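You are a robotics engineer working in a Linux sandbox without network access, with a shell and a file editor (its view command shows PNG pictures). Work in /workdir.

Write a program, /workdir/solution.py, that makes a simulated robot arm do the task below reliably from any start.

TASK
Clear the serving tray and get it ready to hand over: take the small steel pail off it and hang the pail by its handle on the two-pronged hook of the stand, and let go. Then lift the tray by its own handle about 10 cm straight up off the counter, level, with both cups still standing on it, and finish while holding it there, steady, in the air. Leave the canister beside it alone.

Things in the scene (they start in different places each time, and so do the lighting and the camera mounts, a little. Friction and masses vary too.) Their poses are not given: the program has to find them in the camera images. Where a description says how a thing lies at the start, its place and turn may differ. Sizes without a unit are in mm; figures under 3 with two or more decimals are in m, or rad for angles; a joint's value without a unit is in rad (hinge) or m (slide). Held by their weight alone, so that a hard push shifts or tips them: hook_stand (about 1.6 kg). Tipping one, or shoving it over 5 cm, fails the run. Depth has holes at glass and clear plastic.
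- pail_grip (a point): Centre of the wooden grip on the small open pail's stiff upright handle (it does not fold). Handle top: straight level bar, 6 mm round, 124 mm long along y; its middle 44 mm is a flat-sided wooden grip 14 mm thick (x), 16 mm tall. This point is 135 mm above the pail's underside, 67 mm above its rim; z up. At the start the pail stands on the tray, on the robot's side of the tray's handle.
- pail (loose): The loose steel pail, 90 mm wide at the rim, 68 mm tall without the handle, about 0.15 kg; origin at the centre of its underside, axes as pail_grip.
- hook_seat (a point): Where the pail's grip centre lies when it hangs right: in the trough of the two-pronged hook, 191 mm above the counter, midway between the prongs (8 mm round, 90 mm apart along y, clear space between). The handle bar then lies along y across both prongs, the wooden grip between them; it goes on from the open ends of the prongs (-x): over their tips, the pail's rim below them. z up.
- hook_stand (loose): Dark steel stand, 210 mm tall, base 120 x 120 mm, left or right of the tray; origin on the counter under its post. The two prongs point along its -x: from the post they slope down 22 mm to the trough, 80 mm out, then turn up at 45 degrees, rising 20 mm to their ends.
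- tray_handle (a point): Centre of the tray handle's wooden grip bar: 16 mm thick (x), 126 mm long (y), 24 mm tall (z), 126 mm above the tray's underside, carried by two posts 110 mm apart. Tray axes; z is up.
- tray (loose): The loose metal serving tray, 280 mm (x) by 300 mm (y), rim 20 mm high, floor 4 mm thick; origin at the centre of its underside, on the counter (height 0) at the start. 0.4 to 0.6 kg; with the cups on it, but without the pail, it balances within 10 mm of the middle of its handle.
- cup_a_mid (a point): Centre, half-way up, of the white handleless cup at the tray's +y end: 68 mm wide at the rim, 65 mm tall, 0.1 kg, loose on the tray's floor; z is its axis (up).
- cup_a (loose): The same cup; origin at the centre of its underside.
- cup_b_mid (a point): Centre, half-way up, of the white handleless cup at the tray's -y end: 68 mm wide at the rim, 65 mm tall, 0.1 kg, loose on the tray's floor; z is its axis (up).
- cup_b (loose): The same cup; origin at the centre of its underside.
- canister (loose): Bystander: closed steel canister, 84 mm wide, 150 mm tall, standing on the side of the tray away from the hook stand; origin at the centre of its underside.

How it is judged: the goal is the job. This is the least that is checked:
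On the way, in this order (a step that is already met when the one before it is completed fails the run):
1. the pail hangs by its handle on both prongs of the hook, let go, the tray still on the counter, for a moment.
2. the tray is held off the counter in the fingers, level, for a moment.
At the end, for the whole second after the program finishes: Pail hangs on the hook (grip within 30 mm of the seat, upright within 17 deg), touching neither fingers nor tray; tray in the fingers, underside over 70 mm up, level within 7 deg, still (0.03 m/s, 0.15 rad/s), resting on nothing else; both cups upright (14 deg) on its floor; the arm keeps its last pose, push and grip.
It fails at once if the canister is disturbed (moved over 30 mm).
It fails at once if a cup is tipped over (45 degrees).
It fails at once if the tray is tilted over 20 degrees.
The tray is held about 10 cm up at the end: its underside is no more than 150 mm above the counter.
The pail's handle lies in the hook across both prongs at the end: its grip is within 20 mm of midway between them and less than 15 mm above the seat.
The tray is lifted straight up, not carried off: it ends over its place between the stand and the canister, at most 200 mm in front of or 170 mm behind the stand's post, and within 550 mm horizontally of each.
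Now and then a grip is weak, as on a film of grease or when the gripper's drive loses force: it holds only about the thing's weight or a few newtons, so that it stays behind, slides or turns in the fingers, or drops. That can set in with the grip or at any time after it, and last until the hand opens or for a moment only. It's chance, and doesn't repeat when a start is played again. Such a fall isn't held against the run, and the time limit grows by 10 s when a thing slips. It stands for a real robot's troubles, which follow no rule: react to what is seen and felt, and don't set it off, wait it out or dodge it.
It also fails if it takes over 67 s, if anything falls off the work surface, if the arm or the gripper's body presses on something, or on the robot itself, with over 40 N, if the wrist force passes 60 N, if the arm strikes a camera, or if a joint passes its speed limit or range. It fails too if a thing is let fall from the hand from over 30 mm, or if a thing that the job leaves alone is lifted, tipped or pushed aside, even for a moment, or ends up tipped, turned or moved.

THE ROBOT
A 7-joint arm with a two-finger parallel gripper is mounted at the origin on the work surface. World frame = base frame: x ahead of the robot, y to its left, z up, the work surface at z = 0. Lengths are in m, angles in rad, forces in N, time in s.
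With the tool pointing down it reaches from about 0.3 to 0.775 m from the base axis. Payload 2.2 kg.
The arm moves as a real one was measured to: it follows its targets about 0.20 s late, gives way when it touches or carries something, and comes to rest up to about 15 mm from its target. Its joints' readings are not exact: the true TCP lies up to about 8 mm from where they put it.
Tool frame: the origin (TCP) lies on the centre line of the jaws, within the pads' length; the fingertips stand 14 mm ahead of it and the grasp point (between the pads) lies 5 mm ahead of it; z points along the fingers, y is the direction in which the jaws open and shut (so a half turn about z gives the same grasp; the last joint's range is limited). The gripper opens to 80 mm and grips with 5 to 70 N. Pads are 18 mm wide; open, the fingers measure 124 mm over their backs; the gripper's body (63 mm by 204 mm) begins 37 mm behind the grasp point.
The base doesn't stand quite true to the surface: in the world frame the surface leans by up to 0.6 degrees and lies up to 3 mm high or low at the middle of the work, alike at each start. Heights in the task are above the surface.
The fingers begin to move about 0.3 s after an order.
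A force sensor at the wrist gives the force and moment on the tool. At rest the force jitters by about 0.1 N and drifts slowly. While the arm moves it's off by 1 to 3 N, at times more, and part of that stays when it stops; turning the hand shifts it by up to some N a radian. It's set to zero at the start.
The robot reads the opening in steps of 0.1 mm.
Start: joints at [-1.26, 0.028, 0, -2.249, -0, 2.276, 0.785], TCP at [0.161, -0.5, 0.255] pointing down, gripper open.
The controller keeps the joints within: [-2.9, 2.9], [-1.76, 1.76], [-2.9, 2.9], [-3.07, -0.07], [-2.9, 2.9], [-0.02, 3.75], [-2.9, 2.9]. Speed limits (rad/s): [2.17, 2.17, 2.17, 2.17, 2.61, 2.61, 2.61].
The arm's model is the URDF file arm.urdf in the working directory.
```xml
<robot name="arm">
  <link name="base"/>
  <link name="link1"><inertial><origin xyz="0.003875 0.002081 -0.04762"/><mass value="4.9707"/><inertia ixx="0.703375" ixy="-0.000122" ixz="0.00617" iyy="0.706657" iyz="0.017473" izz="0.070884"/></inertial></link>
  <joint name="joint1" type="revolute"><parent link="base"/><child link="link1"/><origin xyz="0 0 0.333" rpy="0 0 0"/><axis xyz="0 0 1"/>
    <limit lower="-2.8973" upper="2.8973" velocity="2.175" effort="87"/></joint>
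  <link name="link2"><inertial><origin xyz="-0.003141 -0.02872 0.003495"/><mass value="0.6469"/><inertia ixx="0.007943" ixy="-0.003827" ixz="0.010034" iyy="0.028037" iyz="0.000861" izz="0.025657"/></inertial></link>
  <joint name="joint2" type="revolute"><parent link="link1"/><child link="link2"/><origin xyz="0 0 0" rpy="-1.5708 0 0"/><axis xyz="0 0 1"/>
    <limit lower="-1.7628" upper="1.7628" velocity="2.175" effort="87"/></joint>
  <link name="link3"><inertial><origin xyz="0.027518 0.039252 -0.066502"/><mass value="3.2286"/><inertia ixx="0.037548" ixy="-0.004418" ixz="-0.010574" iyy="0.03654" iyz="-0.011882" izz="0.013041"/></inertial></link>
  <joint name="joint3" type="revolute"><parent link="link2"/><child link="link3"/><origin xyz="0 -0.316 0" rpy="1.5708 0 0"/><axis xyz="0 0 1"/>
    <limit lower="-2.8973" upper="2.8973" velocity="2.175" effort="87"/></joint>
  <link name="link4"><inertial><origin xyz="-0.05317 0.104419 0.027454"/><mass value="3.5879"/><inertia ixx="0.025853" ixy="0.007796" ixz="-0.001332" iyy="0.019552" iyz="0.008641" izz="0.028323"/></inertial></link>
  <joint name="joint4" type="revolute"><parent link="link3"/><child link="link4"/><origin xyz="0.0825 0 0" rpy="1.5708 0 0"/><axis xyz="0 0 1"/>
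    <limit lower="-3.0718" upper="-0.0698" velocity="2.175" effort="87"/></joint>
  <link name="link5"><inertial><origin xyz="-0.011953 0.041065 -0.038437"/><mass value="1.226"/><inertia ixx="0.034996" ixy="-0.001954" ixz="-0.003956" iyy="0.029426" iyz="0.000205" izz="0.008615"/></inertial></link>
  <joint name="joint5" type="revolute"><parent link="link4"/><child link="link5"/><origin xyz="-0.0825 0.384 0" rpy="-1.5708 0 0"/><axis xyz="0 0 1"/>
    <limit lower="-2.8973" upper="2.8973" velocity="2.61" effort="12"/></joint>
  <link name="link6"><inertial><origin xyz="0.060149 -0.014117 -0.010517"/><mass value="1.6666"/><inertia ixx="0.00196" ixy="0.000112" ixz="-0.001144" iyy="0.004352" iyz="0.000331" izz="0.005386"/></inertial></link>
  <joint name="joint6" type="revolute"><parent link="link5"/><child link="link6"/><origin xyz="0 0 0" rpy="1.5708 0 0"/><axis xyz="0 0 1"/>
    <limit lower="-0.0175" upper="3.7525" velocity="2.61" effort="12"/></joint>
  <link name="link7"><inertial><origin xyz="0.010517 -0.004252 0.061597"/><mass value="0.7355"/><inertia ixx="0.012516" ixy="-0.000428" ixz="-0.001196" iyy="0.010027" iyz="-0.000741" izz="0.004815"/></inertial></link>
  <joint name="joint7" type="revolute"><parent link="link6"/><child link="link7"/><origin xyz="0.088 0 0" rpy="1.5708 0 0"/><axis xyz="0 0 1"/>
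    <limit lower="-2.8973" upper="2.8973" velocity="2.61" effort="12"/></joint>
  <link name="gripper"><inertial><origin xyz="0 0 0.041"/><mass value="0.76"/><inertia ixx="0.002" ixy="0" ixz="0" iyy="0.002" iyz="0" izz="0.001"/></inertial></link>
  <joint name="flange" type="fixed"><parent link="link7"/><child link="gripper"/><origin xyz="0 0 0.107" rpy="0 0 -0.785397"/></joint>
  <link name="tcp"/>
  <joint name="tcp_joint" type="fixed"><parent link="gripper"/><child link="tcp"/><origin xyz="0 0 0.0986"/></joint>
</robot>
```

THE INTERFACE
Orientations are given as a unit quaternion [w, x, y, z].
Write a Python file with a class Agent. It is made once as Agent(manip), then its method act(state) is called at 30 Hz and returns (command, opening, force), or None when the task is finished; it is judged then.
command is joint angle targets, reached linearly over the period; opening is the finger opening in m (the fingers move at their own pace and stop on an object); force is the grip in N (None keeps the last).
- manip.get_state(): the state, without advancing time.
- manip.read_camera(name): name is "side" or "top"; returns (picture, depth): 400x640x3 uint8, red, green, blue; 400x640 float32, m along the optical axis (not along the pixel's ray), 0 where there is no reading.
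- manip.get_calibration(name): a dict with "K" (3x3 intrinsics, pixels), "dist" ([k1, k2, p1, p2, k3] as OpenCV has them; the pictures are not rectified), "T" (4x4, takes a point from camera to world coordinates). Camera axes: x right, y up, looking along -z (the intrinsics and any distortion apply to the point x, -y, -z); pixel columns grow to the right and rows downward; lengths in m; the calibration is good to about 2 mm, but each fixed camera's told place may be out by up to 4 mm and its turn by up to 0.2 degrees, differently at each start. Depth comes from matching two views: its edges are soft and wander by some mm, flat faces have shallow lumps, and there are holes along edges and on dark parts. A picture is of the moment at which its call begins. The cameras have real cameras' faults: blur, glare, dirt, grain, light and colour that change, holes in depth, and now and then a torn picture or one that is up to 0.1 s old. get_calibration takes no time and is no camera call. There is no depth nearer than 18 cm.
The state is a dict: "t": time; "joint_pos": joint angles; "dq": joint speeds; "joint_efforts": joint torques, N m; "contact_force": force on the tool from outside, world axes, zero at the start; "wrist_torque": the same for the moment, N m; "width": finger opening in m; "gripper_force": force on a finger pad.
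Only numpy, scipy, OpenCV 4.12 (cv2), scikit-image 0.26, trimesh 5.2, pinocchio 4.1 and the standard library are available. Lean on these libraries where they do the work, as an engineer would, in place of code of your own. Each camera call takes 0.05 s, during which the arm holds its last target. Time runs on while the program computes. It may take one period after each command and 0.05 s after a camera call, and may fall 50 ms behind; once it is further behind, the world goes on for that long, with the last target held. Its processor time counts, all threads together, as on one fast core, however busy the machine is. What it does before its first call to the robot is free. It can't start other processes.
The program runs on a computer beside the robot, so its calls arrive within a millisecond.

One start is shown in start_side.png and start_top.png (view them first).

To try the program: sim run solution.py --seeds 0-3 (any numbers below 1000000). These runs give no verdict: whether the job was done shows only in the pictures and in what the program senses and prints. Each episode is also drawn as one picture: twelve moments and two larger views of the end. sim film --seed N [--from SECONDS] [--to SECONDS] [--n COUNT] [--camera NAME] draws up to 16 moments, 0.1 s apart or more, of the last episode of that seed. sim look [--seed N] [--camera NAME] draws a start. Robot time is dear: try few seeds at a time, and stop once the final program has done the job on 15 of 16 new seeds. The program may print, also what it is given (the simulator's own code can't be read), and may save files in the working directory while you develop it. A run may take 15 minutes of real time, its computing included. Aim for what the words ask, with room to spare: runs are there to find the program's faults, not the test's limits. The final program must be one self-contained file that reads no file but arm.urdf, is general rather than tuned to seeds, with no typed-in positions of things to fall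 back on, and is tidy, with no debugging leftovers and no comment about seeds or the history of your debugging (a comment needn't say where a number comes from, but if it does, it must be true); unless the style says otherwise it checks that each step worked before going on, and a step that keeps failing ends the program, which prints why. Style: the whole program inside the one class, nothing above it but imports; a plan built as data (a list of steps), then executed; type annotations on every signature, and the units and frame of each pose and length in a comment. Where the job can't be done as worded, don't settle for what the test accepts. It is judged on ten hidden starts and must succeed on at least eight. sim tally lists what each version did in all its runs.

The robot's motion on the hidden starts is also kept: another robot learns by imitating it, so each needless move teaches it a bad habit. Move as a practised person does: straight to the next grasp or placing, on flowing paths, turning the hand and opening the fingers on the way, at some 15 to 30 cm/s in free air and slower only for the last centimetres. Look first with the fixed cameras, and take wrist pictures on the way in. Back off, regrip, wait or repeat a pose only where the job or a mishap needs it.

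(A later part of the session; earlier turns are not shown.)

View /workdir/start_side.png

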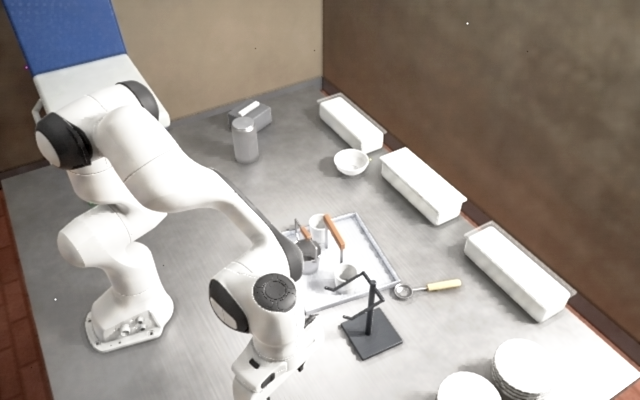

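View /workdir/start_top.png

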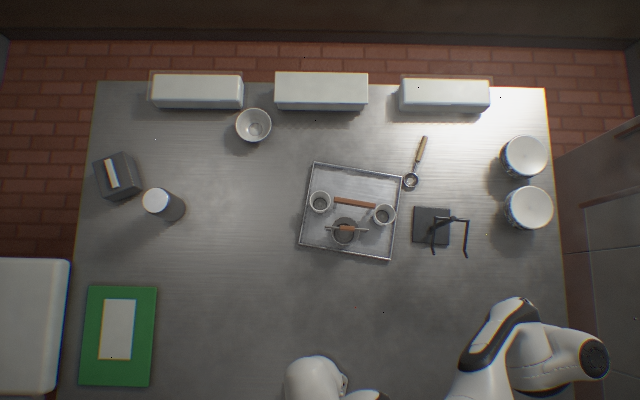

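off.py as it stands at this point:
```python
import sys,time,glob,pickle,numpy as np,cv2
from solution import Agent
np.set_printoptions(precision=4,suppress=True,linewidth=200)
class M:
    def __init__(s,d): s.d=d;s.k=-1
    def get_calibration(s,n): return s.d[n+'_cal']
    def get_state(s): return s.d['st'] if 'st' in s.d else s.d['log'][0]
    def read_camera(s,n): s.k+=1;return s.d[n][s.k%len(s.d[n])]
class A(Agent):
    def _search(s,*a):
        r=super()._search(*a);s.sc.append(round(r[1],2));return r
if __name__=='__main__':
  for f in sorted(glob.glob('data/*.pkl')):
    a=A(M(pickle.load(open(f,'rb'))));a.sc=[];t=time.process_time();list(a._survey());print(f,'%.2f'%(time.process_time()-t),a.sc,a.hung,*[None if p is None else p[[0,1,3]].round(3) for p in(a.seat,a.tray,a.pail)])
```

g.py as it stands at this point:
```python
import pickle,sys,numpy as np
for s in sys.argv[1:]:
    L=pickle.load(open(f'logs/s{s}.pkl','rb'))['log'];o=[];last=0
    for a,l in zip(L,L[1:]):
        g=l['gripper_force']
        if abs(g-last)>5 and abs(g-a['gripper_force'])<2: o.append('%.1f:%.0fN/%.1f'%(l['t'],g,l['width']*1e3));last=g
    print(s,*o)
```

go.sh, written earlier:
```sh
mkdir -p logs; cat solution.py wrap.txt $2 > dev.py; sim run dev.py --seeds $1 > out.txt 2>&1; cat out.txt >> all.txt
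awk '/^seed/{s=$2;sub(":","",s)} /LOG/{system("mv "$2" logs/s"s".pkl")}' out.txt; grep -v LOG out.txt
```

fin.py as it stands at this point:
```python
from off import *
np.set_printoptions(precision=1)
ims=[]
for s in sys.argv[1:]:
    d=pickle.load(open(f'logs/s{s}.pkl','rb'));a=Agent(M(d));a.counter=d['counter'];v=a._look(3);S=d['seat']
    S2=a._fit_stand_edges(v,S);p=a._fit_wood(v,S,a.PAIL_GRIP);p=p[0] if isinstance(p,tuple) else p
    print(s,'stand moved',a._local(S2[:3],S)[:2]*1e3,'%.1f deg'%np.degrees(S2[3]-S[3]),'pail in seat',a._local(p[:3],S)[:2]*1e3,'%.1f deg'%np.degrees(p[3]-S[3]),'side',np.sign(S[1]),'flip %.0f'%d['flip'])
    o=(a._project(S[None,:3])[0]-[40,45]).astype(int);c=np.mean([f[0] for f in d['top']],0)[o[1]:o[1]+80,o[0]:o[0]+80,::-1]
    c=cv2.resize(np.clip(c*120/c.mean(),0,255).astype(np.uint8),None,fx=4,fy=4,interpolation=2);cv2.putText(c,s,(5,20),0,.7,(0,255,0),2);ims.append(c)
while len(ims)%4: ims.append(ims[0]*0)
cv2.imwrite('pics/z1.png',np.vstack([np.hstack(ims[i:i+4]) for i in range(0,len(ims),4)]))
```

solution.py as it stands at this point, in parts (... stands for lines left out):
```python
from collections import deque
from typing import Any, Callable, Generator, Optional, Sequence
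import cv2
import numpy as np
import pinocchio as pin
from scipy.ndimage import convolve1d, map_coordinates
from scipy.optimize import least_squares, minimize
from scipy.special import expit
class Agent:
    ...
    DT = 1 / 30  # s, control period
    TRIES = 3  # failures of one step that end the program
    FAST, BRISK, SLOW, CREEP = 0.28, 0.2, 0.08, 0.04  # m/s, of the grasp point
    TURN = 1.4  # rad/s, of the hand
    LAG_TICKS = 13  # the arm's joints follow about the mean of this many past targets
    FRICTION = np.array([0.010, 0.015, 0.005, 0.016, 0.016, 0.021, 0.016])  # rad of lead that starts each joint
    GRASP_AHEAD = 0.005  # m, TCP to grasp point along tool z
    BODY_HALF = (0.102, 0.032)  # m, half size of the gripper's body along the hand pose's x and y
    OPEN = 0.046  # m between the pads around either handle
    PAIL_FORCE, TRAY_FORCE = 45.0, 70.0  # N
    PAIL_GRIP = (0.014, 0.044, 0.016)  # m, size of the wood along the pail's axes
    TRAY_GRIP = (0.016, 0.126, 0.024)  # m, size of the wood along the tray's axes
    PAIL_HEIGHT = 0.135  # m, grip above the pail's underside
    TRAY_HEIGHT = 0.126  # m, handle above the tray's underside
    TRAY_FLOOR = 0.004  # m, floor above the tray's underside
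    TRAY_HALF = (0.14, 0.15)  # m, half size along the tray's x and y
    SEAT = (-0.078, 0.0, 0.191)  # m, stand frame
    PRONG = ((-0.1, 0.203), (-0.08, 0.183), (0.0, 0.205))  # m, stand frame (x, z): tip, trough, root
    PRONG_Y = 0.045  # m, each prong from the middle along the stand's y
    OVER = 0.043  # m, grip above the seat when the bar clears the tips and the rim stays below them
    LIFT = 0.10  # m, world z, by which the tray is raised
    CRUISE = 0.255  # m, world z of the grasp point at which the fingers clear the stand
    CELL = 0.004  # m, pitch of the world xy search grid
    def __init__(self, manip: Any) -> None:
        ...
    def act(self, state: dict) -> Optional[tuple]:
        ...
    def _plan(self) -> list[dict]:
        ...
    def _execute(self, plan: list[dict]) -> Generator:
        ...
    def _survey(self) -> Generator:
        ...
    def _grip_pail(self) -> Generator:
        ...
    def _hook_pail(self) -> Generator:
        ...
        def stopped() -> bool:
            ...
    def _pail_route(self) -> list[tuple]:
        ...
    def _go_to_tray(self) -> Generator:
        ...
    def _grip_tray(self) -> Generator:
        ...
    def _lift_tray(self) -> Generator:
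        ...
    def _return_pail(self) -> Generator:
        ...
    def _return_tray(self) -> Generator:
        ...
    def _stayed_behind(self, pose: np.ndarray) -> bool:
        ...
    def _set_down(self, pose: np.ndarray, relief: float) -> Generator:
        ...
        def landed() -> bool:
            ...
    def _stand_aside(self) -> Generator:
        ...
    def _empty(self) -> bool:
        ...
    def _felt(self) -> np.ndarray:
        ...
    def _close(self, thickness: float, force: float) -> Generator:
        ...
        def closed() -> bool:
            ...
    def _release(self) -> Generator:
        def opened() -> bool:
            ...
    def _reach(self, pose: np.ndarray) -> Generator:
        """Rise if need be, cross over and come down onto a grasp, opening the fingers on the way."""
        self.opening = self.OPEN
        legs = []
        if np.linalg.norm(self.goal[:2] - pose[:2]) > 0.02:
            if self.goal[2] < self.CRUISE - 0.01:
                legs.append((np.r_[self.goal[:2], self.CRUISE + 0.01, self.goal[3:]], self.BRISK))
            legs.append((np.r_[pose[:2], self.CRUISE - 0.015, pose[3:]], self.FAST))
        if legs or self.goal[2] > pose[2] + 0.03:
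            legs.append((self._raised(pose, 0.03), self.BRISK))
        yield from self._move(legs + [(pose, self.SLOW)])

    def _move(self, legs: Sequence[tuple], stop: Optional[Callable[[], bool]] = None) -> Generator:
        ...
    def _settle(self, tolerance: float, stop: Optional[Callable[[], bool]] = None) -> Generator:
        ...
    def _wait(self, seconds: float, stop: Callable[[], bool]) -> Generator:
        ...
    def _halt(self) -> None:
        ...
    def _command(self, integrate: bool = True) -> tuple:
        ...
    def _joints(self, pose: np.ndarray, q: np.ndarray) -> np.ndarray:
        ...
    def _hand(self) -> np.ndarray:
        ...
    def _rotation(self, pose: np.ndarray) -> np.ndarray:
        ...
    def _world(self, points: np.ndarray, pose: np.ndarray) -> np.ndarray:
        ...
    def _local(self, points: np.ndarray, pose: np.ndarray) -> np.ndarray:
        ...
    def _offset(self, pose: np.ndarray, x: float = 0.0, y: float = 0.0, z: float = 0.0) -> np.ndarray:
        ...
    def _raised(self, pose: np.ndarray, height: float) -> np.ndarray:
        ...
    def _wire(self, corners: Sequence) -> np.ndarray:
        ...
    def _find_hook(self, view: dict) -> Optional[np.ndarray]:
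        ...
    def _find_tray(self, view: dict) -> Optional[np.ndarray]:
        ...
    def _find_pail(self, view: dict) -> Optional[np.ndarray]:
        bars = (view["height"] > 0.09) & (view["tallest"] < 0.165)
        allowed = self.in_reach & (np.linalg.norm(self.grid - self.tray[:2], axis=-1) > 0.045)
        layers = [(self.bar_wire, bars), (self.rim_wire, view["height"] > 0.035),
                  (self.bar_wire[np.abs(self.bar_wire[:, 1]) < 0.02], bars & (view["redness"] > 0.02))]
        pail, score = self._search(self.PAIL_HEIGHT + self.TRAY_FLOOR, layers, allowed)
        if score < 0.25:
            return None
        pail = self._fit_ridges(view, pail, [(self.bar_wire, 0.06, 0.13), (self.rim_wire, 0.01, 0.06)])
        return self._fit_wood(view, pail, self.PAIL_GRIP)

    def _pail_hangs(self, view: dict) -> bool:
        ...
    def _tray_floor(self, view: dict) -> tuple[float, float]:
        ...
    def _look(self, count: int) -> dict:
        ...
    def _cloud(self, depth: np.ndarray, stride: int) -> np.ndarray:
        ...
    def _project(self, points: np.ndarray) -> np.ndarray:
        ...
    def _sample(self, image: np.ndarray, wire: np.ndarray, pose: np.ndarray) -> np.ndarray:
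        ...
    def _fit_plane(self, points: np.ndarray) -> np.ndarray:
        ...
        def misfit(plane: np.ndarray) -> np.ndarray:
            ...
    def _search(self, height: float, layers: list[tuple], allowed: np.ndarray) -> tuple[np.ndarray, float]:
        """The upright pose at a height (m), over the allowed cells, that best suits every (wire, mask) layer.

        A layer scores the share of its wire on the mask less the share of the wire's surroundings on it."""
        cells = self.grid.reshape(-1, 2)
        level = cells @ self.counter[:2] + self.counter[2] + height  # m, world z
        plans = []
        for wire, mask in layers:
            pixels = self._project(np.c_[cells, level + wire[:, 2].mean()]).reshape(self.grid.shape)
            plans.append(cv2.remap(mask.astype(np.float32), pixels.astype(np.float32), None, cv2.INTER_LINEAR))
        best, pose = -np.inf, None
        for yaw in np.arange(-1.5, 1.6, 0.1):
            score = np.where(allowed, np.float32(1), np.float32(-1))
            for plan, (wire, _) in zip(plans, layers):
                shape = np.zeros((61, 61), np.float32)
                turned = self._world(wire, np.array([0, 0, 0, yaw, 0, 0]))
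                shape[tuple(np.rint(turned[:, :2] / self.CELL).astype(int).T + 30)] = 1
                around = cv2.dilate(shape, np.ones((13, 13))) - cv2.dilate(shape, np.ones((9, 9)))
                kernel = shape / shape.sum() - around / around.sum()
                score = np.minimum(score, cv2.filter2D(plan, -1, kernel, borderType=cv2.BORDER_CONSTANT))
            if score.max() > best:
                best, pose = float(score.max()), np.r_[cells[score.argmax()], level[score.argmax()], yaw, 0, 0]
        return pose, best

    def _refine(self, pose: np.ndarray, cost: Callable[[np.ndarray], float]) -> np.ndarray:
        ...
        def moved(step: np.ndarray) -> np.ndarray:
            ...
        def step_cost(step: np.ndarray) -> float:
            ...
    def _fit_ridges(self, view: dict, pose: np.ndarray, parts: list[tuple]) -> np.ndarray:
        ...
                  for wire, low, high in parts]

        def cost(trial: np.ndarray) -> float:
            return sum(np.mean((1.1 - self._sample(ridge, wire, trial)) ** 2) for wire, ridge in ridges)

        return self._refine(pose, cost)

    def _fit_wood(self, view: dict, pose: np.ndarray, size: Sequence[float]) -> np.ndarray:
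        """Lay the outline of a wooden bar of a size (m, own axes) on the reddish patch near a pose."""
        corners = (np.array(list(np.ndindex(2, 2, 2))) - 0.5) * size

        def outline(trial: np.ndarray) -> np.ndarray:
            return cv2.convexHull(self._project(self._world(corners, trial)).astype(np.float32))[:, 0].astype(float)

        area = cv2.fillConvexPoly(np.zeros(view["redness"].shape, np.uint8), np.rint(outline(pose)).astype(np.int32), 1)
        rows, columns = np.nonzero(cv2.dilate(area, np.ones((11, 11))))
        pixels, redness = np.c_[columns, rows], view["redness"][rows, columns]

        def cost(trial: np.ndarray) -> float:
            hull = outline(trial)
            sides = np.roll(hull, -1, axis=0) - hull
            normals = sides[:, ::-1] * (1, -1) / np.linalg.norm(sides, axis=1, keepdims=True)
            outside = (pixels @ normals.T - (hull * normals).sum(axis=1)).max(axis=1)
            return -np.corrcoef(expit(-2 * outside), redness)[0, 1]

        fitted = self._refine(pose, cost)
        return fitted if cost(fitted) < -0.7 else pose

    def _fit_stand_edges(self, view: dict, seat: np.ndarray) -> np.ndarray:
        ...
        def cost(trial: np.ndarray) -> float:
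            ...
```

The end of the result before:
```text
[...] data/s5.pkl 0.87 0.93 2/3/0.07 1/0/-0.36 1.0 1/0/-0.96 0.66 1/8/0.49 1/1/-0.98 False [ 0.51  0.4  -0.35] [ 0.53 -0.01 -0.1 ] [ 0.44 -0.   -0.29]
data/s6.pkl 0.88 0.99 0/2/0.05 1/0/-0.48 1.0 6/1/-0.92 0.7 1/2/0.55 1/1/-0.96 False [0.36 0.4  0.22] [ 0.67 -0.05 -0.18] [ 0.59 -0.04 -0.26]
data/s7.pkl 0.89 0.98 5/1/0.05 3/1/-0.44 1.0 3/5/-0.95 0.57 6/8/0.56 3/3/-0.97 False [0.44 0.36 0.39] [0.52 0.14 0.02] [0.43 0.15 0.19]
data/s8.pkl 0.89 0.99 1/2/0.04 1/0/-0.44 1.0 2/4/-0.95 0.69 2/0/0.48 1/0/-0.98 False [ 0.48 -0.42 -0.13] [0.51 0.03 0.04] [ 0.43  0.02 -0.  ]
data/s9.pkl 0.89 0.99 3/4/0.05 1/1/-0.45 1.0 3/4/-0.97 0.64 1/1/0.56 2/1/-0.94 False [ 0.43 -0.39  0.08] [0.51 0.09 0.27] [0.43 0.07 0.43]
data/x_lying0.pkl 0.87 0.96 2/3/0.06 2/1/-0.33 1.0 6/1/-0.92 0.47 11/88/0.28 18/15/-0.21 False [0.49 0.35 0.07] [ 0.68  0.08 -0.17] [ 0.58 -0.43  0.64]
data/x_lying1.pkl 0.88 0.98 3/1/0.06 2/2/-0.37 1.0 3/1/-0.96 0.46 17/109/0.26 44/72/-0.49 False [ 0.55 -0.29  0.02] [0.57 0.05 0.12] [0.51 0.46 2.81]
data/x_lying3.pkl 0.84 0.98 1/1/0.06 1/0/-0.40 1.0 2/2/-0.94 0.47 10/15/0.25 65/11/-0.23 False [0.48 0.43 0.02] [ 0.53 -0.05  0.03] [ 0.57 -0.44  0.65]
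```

```bash
cd /workdir; python - <<'E'
s=open('solution.py').read()
a=s.index('        low = elsewhere &');b=s.index("        pail = self._fit_ridges")
s=s[:a]+'''        height = view["height"]
        bars = elsewhere & (height > 0.09) & (view["tallest"] < 0.165)
        layers = [(self.bar_wire, bars), (self.rim_wire, elsewhere & (height > 0.035)),
                  (self.bar_wire[np.abs(self.bar_wire[:, 1]) < 0.02], bars & (view["redness"] > 0.02))]
        pail, score = self._search(self.PAIL_HEIGHT + self.TRAY_FLOOR, layers)
        if score < 0.6:
            return None
'''+s[b:]
s=s.replace("a bar other than the tray's handle, with a round rim below it","a bar other than the tray's handle, wooden in the middle, above a round rim")
s=s.replace("score = np.where(self.in_reach, np.float32(1), np.float32(-1))","score = np.where(self.in_reach, np.float32(0), np.float32(-2))")
s=s.replace("score = np.minimum(score, cv2.filter2D(plan, -1, kernel, borderType=cv2.BORDER_CONSTANT))","score += cv2.filter2D(plan, -1, kernel, borderType=cv2.BORDER_CONSTANT) / len(layers)")
s=s.replace("best suits every (wire, mask) layer.","best suits the (wire, mask) layers.")
s=s.replace("size: Sequence[float]) -> np.ndarray:","size: Sequence[float]) -> Optional[np.ndarray]:").replace("patch near a pose.","patch near a pose, if any.").replace("< -0.7 else pose","< -0.6 else None")
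open('solution.py','w').write(s)
s=open('fin.py').read().replace("p=p[0] if isinstance(p,tuple) else p","p=S*np.nan if p is None else p");open('fin.py','w').write(s)
E
python off.py | cut -d' ' -f1,8-12 | column -c 160
```

```text
bash: column: command not found
```

```bash
cd /workdir; python off.py | cut -d' ' -f1,8-11
```

```text
data/s0.pkl 0.88 1/1/0.55 3/0/-0.95 False
data/s1.pkl 0.79 2/0/0.62 1/0/-0.98 False
data/s10.pkl 0.84 1/2/0.54 2/1/-0.99 False
data/s11.pkl 0.83 3/1/0.54 1/1/-0.98 False
data/s2.pkl 0.82 1/3/0.59 1/1/-0.97 False
data/s20.pkl 0.85 2/2/0.53 2/1/-0.99 False
data/s21.pkl 0.88 3/0/0.46 1/2/-0.97 False
data/s22.pkl 0.8 1/1/0.55 1/0/-0.97 False
data/s23.pkl 0.82 1/0/0.62 2/1/-0.98 False
data/s24.pkl 0.87 1/0/0.58 1/0/-0.97 False
data/s25.pkl 0.79 2/3/0.58 1/0/-0.94 False
data/s26.pkl 0.87 1/0/0.53 0/2/-0.99 False
data/s27.pkl 0.81 2/1/0.59 2/2/-0.98 False
data/s28.pkl 0.83 4/2/0.61 2/1/-0.97 False
data/s29.pkl 0.85 1/0/0.53 1/3/-0.95 False
data/s3.pkl 0.9 1/2/0.42 1/0/-0.95 False
data/s30.pkl 0.83 1/1/0.57 1/1/-0.99 False
data/s31.pkl 0.82 3/2/0.51 1/2/-0.96 False
data/s32.pkl 0.85 2/2/0.44 1/4/-0.98 False
data/s33.pkl 0.78 1/2/0.62 2/2/-0.98 False
data/s34.pkl 0.86 2/1/0.50 0/1/-0.95 False
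data/s35.pkl 0.84 2/2/0.52 1/2/-0.97 False
data/s36.pkl 0.86 1/1/0.55 0/0/-0.98 False
data/s37.pkl 0.82 1/3/0.56 1/1/-0.99 False
data/s38.pkl 0.83 1/2/0.55 0/2/-0.97 False
data/s39.pkl 0.83 1/1/0.57 1/0/-0.96 False
data/s4.pkl 0.83 0/2/0.59 2/0/-0.98 False
data/s40.pkl 0.83 2/3/0.57 1/1/-0.97 False
data/s41.pkl 0.83 1/1/0.58 2/0/-0.98 False
data/s42.pkl 0.84 2/1/0.52 1/1/-0.98 False
data/s43.pkl 0.84 2/1/0.51 1/1/-0.98 False
data/s5.pkl 0.88 1/2/0.49 1/1/-0.98 False
data/s6.pkl 0.82 1/2/0.55 1/1/-0.96 False
data/s7.pkl 0.83 0/3/0.56 3/3/-0.97 False
data/s8.pkl 0.87 2/0/0.48 1/0/-0.98 False
data/s9.pkl 0.85 1/1/0.56 2/1/-0.94 False
data/x_lying0.pkl 0.46 False [0.49 0.35
data/x_lying1.pkl 0.4 False [ 0.55
data/x_lying3.pkl 0.46 False [0.48 0.43
```

```bash
cd /workdir; sed -i 's/self.CRUISE - 0.015, pose/self.CRUISE - 0.005, pose/' solution.py; sed -n 85,345p solution.py; awk 'length>120' solution.py; bash go.sh 100-107 | grep -v drawn; python fin.py {100..107}; python g.py {100..107}
```

View /workdir/pics/z1.png

```text

    def act(self, state: dict) -> Optional[tuple]:
        self.state = state
        self.forces.append(state["contact_force"])
        return next(self.run, None)

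    # ---- The plan

    def _plan(self) -> list[dict]:
        """The steps in order. Those marked "pail" are left out once the pail is seen hanging.
        After a failure "recover" is run, which returns the step to go on from."""
        return [
            {"name": "find the things", "do": self._survey, "recover": self._stand_aside, "pail": False},
            {"name": "grip the pail", "do": self._grip_pail, "recover": self._stand_aside, "pail": True},
            {"name": "hook the pail on", "do": self._hook_pail, "recover": self._return_pail, "pail": True},
            {"name": "leave the pail hanging", "do": self._go_to_tray, "recover": self._stand_aside, "pail": False},
            {"name": "grip the tray", "do": self._grip_tray, "recover": self._stand_aside, "pail": False},
            {"name": "lift and hold the tray", "do": self._lift_tray, "recover": self._return_tray, "pail": False},
        ]

    def _execute(self, plan: list[dict]) -> Generator:
        failures = [0] * len(plan)
        index = 0
        while index < len(plan):
            step = plan[index]
            fault = None if step["pail"] and self.hung else (yield from step["do"]())
            if fault is None:
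                index += 1
                continue
            print(f"{self.state['t']:.1f} s: could not {step['name']}: {fault}")
            failures[index] += 1
            resume = yield from step["recover"]()
            if failures[index] == self.TRIES:
                print(f"Giving up: '{step['name']}' failed {self.TRIES} times, last because {fault}.")
                return
            index = [entry["do"] for entry in plan].index(resume)
        print("Done: the pail hangs on the hook and the tray is held up.")

    # ---- Steps

    def _survey(self) -> Generator:
        """Find hook, tray and pail from above, and choose which way round to turn the hand."""
        view = self._look(4)
        seat, tray = self._find_hook(view), self._find_tray(view)
        if seat is None or tray is None:
            return "the hook is not in sight" if seat is None else "the tray's handle is not in sight"
        self.seat, self.tray = seat, tray
        self.hung = self._pail_hangs(view)
        if not self.hung:
            pail = self._find_pail(view)
            if pail is None:
                return "no standing pail is in sight"
            self.pail = pail
        # The last joint's angle at a pose is about bearing - yaw + pi / 4 - flip.
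        twists = [np.arctan2(pose[1], pose[0]) - pose[3] + np.pi / 4
                  for pose in ([tray] if self.hung else [self.pail, seat, tray])]
        if np.max(np.abs(np.subtract(twists, self.flip))) > 2.7:
            self.flip = -self.flip
            self.goal[3] -= 2 * self.flip
        yield self._command()

    def _grip_pail(self) -> Generator:
        """Grip the wood from above. Close to the hook the hand twists to keep its body off the
        prongs, and the pail turns to suit as the fingers close."""
        hook = self._world(self.hook_wire, self.seat)
        for twist in sorted(np.linspace(-0.7, 0.7, 29), key=abs):
            grasp = self._offset(self.pail, z=-0.002) + (0, 0, 0, twist, 0, 0)
            if np.all(np.max(np.abs(self._local(hook, grasp)[:, :2]) - self.BODY_HALF, axis=1) > 0.005):
                yield from self._reach(grasp)
                return (yield from self._close(self.PAIL_GRIP[0], self.PAIL_FORCE))
        return "it stands under the hook, where the hand does not fit"

    def _hook_pail(self) -> Generator:
        """Carry the pail to the front of the hook, pass its bar over the tips and lower it until it bears."""
        # Offsets in the seat's frame, m. The bar lands just behind the trough, on the gentler slope.
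        thread = [(self._offset(self.seat, -0.06, 0, self.OVER), self.SLOW),
                  (self._offset(self.seat, -0.016, 0, self.OVER), self.SLOW),
                  (self._offset(self.seat, 0.005, 0, 0.028), self.SLOW),
                  (self._offset(self.seat, 0.005, 0, -0.025), self.CREEP)]
        free = deque(maxlen=10)  # N, world axes: wrist readings before the bar reaches the tips

        def weak_at_start() -> bool:
            return self._grip_failing() and np.linalg.norm(self.goal[:2] - self.pail[:2]) < 0.015

        def stopped() -> bool:
            x, y, _ = self._local(self._hand()[:3], self.seat)
            if x < -0.037 or abs(y) > 0.03 or len(free) < free.maxlen:
                free.append(self.state["contact_force"])
                return self._empty() or weak_at_start()
            push = self._felt() - np.mean(free, axis=0)
            return self._empty() or push[2] > 2.5 or np.linalg.norm(push) > 4.0

        yield from self._move(self._pail_route() + thread, stopped)
        if self._empty():
            return "it slipped out of the fingers"
        if weak_at_start():
            return "the grip lost its force"
        self._halt()
        x, _, z = self._local(self.goal[:3], self.seat)
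        if abs(x) > 0.014 or not -0.017 < z < 0.025:
            return f"it stopped {x * 1000:.0f} mm along and {z * 1000:.0f} mm above the seat"
        return None

    def _pail_route(self) -> list[tuple]:
        """Legs from where the pail stands to the front of the hook, keeping its bar before the tips."""
        front = -0.075  # m, x in the seat's frame
        x, y, z = self._local(self.pail[:3], self.seat)
        legs = [(self._raised(self.pail, 0.015), self.SLOW)]
        if abs(y) < 0.14:
            legs = [(np.r_[self._offset(self.seat, min(x, front), y, z + 0.015)[:3], self.goal[3:]], self.SLOW)]
        legs.append((self._raised(legs[0][0], self.OVER - z - 0.015), self.BRISK))
        if abs(y) >= 0.14 and x > front:
            legs.append((self._offset(self.seat, front, np.sign(y) * 0.14, self.OVER), self.FAST))
        return legs + [(self._offset(self.seat, front, np.clip(y, -0.02, 0.02), self.OVER), self.FAST)]

    def _go_to_tray(self) -> Generator:
        """Let go and move to the tray's handle, which uncovers the hook for the camera."""
        yield from self._release()
        yield from self._reach(self._offset(self.tray, z=-0.004))
        self.hung = self.hung or self._pail_hangs(self._look(1)) or self._pail_hangs(self._look(4))
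        return None if self.hung else "it is not seen across both prongs"

    def _grip_tray(self) -> Generator:
        return (yield from self._close(self.TRAY_GRIP[0], self.TRAY_FORCE))

    def _lift_tray(self) -> Generator:
        """Raise the tray straight up, then see that it is high, level and staying so."""
        sag = 0.004  # m, world z, that the loaded arm falls short
        legs = [(self._raised(self.goal, 0.012), 0.05), (self._raised(self.goal, self.LIFT + sag), 0.14)]
        yield from self._move(legs, self._grip_failing)
        yield from self._settle(0.006, self._grip_failing)
        before = np.inf  # m, height at the previous look
        for _ in range(5):
            yield from self._wait(0.2, self._grip_failing)
            if self._grip_failing():
                return "it slipped out of the fingers" if self._empty() else "the grip lost its force"
            height, tilt = self._tray_floor(self._look(1))
            if not (abs(height - self.LIFT) < 0.013 and tilt < np.radians(4)):
                return f"it hangs {height * 1000:.0f} mm up, {np.degrees(tilt):.1f} degrees off level"
            if before - height < 0.0015:
                return None
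            before = height
        return "it keeps sliding in the fingers"

    # ---- Recoveries

    def _return_pail(self) -> Generator:
        """Stand the pail back in its place for a fresh grip; after a fall or a knock, look first."""
        if np.linalg.norm(self.goal[:2] - self.pail[:2]) < 0.015:
            if (yield from self._set_down(self.pail)):
                yield from self._release()
                return self._grip_pail
        elif not self._empty():
            out = [(np.r_[self.goal[:2], self.seat[2] + self.OVER, self.seat[3:]], self.CREEP),
                   (self._offset(self.seat, -0.06, 0, self.OVER), self.SLOW)]
            yield from self._move(out + [(pose, self.BRISK) for pose, _ in self._pail_route()[:0:-1]], self._empty)
            yield from self._set_down(np.r_[self.goal[:2], self.pail[2], self.goal[3:]])
        return (yield from self._stand_aside())

    def _return_tray(self) -> Generator:
        """Set the tray down for a fresh grip; after a fall, look first."""
        if (yield from self._set_down(self.tray)):
            return self._go_to_tray
        return (yield from self._stand_aside())

    def _set_down(self, pose: np.ndarray) -> Generator:
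        """Lower what is held to the pose it had, until it bears. Returns whether it is now there:
        set down, or lost so low that it stayed behind."""
        def height() -> float:
            return self._hand()[2] - pose[2]

        def landed() -> bool:
            return self._empty() or (height() < 0.04 and self._felt()[2] - self.unloaded > 3.0)

        if not self._empty():
            self._halt()
            near = self._raised(pose, min(height(), 0.02))
            yield from self._move([(near, 0.15), (self._raised(pose, -0.008), 0.05)], landed)
            yield from self._settle(0.003, landed)
            self._halt()
        return height() < 0.035

    def _stand_aside(self) -> Generator:
        """Let go, rise, and swing the arm out of the top camera's view of the work."""
        yield from self._release()
        if self.tray is None:
            return self._survey
        bearings = [np.arctan2(pose[1], pose[0]) for pose in (self.tray, self.seat)]  # rad about world z
        here = np.arctan2(self.goal[1], self.goal[0])
        right, left = min(bearings) - 0.75, max(bearings) + 0.6
        if right + 0.05 < here < left - 0.05:
            level = self.CRUISE + 0.01  # m, world z
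            legs = [(np.r_[self.goal[:2], level, self.goal[3:]], self.BRISK)]
            there = right if here - right < left - here else left
            for bearing, radius in np.linspace((here, np.linalg.norm(self.goal[:2])), (there, 0.4), 6)[1:]:
                yaw = self.goal[3] + bearing - here
                legs.append((np.r_[radius * np.cos(bearing), radius * np.sin(bearing), level, yaw, 0, 0], self.FAST))
            yield from self._move(legs)
        return self._survey

    # ---- Hand and arm

    def _empty(self) -> bool:
        """Whether the fingers have closed well past the thickness of either wooden grip."""
        return self.state["width"] < 0.009

    def _grip_failing(self) -> bool:
        """Whether the fingers are empty or press far less than they are told to."""
        return self._empty() or self.state["gripper_force"] < 0.7 * self.force

    def _felt(self) -> np.ndarray:
        """Wrist force, N, world axes, without single spikes."""
        return np.median(list(self.forces)[-3:], axis=0)

    def _close(self, thickness: float, force: float) -> Generator:
        """On arrival, close with a force (N) and check that the opening matches the thickness (m)."""
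        yield from self._settle(0.004)
        self.opening, self.force, self.unloaded = 0.0, force, self._felt()[2]
        widths = deque(maxlen=4)

        def closed() -> bool:
            widths.append(self.state["width"])
            return len(widths) == 4 and max(widths) < self.OPEN - 0.01 and np.ptp(widths) < 0.0003

        for _ in range(9):  # the hand goes on closing in until the fingers start to move
            yield self._command()
        yield from self._wait(2.0, closed)
        if abs(self.state["width"] - thickness) > 0.003:
            return f"the fingers closed to {self.state['width'] * 1000:.1f} mm"
        return None

    def _release(self) -> Generator:
        def opened() -> bool:
            return self.state["width"] > 0.028

        self.opening = self.OPEN
        yield from self._wait(1.5, opened)

    def _reach(self, pose: np.ndarray) -> Generator:
        """Rise if need be, cross over and come down onto a grasp, opening the fingers on the way."""
        self.opening = self.OPEN
        legs = []
        if np.linalg.norm(self.goal[:2] - pose[:2]) > 0.02:
            if self.goal[2] < self.CRUISE - 0.01:
                legs.append((np.r_[self.goal[:2], self.CRUISE + 0.01, self.goal[3:]], self.BRISK))
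            legs.append((np.r_[pose[:2], self.CRUISE - 0.005, pose[3:]], self.FAST))
        if legs or self.goal[2] > pose[2] + 0.03:
            legs.append((self._raised(pose, 0.03), self.BRISK))
        yield from self._move(legs + [(pose, self.SLOW)])

    def _move(self, legs: Sequence[tuple], stop: Optional[Callable[[], bool]] = None) -> Generator:
        """Flow through (pose, speed in m/s) legs with rounded corners, until the end or until stop()."""
        poses = np.array([self.goal] + [pose for pose, _ in legs])
        steps = np.diff(poses, axis=0)
        spans = np.maximum(np.linalg.norm(steps[:, :3], axis=1) / [speed for _, speed in legs],
                           np.linalg.norm(steps[:, 3:], axis=1) / self.TURN)
        times = np.r_[0, np.cumsum(spans + 1e-6)]
        ticks = np.arange(-5, times[-1] / self.DT + 7) * self.DT
        path = np.stack([np.interp(ticks, times, column) for column in poses.T], axis=1)
        window = np.hanning(17)
        for pose in convolve1d(path, window / window.sum(), axis=0, mode="nearest"):
seed 100: ran (17.44 s, 0.74 s of it while the program computed)
  peaks (forces smoothed over 0.04 s; joint_speed as a share of its limit): {'wrist_N': 9.33, 'joint_speed': 0.35}
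  printed:
    closed 5.3 [ 0.2 -0.8  0.9 -5.   0.8  1.9] w 13.7 g 44.9
    halt 9.6 [ 4.7 -1.2 -3.2]
    closed 13.7 [ 0.9 -0.3  3.1 -1.1  1.4  4.5] w 15.6 g 69.6
    floor 98.4 mm 0.7 deg
    floor 98.6 mm 0.3 deg
    Done: the pail hangs on the hook and the tray is held up.
seed 101: ran (16.97 s, 0.73 s of it while the program computed)
  peaks (forces smoothed over 0.04 s; joint_speed as a share of its limit): {'wrist_N': 9.85, 'joint_speed': 0.34}
  printed:
    closed 4.8 [-0.   0.   0.5  1.1  1.4  2.9] w 13.7 g 45.0
    halt 9.0 [ 5.4 -0.9 -2.7]
    closed 13.2 [ 0.4 -1.   2.6 -2.9 -1.   2.2] w 15.6 g 69.7
    floor 98.3 mm 0.5 deg
    floor 97.5 mm 0.3 deg
    Done: the pail hangs on the hook and the tray is held up.
seed 102: ran (16.74 s, 0.74 s of it while the program computed)
  peaks (forces smoothed over 0.04 s; joint_speed as a share of its limit): {'wrist_N': 9.66, 'joint_speed': 0.37}
  printed:
    closed 4.8 [-0.9  0.1  0.9  0.9  1.8  2.6] w 13.7 g 44.4
    halt 8.9 [ 4.4 -1.3  0.6]
    closed 13.0 [ 0.7 -0.7  2.6 -1.1 -0.4  2. ] w 15.6 g 69.7
    floor 98.0 mm 0.5 deg
    floor 98.2 mm 0.4 deg
    Done: the pail hangs on the hook and the tray is held up.
seed 103: ran (16.67 s, 0.73 s of it while the program computed)
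  peaks (forces smoothed over 0.04 s; joint_speed as a share of its limit): {'wrist_N': 9.46, 'joint_speed': 0.39}
  printed:
    closed 5.0 [-0.5 -0.6  0.6 -0.4  2.7  1.8] w 13.6 g 44.8
    halt 8.9 [ 5.1 -0.9 -1.1]
    closed 12.9 [ 0.9 -0.6  2.5 -1.2  0.6  3.3] w 15.5 g 69.7
    floor 99.1 mm 0.5 deg
    floor 99.4 mm 0.6 deg
    Done: the pail hangs on the hook and the tray is held up.
seed 104: ran (17.39 s, 0.66 s of it while the program computed)
  peaks (forces smoothed over 0.04 s; joint_speed as a share of its limit): {'wrist_N': 8.42, 'joint_speed': 0.33}
  printed:
    closed 5.1 [-0.5 -0.9  1.  -3.4  1.9  1.3] w 13.6 g 45.0
    halt 9.1 [ 6.3 -0.1 -0.3]
    closed 13.7 [ 0.7  0.9  2.5  1.9 -0.9 -2.8] w 15.5 g 69.8
    floor 98.0 mm 0.4 deg
    floor 97.8 mm 0.4 deg
    Done: the pail hangs on the hook and the tray is held up.
seed 105: ran (17.46 s, 0.69 s of it while the program computed)
  peaks (forces smoothed over 0.04 s; joint_speed as a share of its limit): {'wrist_N': 10.04, 'joint_speed': 0.29}
  printed:
    closed 5.2 [-0.1 -0.8  0.9 -4.7  1.7  1.7] w 13.7 g 44.7
    halt 9.3 [ 5.4 -0.5 -2. ]
    closed 13.7 [0.5 1.5 2.6 4.  0.6 2.3] w 15.6 g 69.7
    floor 98.8 mm 0.6 deg
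    floor 98.6 mm 0.2 deg
    Done: the pail hangs on the hook and the tray is held up.
seed 106: ran (17.25 s, 0.72 s of it while the program computed)
  peaks (forces smoothed over 0.04 s; joint_speed as a share of its limit): {'wrist_N': 8.74, 'joint_speed': 0.31}
  printed:
    closed 5.3 [-0.  -0.7  1.1 -5.2  1.1  2.2] w 13.6 g 44.5
    halt 9.3 [ 6.2  0.1 -0.8]
    closed 13.5 [0.7 1.4 3.1 0.3 0.6 0.7] w 15.5 g 69.8
    floor 98.6 mm 0.7 deg
    floor 98.2 mm 0.8 deg
    Done: the pail hangs on the hook and the tray is held up.
seed 107: ran (16.51 s, 0.71 s of it while the program computed)
  peaks (forces smoothed over 0.04 s; joint_speed as a share of its limit): {'wrist_N': 9.06, 'joint_speed': 0.33}
  printed:
    closed 4.8 [-0.7 -0.2  0.8  0.4  1.6  3.2] w 13.6 g 44.1
    halt 9.0 [ 4.4 -1.5 -2.1]
    closed 13.2 [ 0.8 -0.8  2.3 -0.3  0.7  1.5] w 15.5 g 69.6
    floor 95.8 mm 0.3 deg
    floor 94.9 mm 0.3 deg
    Done: the pail hangs on the hook and the tray is held up.
8 run
100 stand moved [ 0.  -0.5] 0.2 deg pail in seat [0.5 0.2] -0.6 deg side -1.0 flip 2
101 stand moved [-0.2 -0. ] -0.1 deg pail in seat [nan nan] nan deg side -1.0 flip -2
102 stand moved [ 0.2 -0.6] 0.4 deg pail in seat [-0.5 -1.1] 1.2 deg side -1.0 flip -2
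103 stand moved [ 0.7 -0.7] 0.4 deg pail in seat [-0.6  0.2] 1.3 deg side -1.0 flip -2
104 stand moved [ 0.8 -0.4] 0.1 deg pail in seat [-0.   6.4] 0.8 deg side 1.0 flip 2
105 stand moved [ 0.5 -0. ] -0.3 deg pail in seat [ 1.3 -0.2] -1.7 deg side 1.0 flip 2
106 stand moved [-0.6  0.1] -0.1 deg pail in seat [-0.6  2.4] -1.2 deg side 1.0 flip 2
107 stand moved [-0.3 -0.3] 0.2 deg pail in seat [ 0.  -2.1] 2.0 deg side -1.0 flip -2
100 5.2:45N/13.7 9.9:0N/17.1 13.6:70N/15.6
101 4.8:45N/13.7 9.3:0N/17.0 13.1:70N/15.6
102 4.8:44N/13.7 9.3:0N/17.1 12.9:70N/15.6
103 4.9:45N/13.6 9.3:0N/17.0 12.8:70N/15.5
104 5.1:45N/13.6 9.5:0N/17.0 13.6:70N/15.5
105 5.1:45N/13.7 9.7:0N/17.1 13.6:70N/15.6
106 5.2:44N/13.6 9.7:0N/17.0 13.5:70N/15.5
107 4.8:44N/13.6 9.3:0N/17.0 13.1:70N/15.5
```

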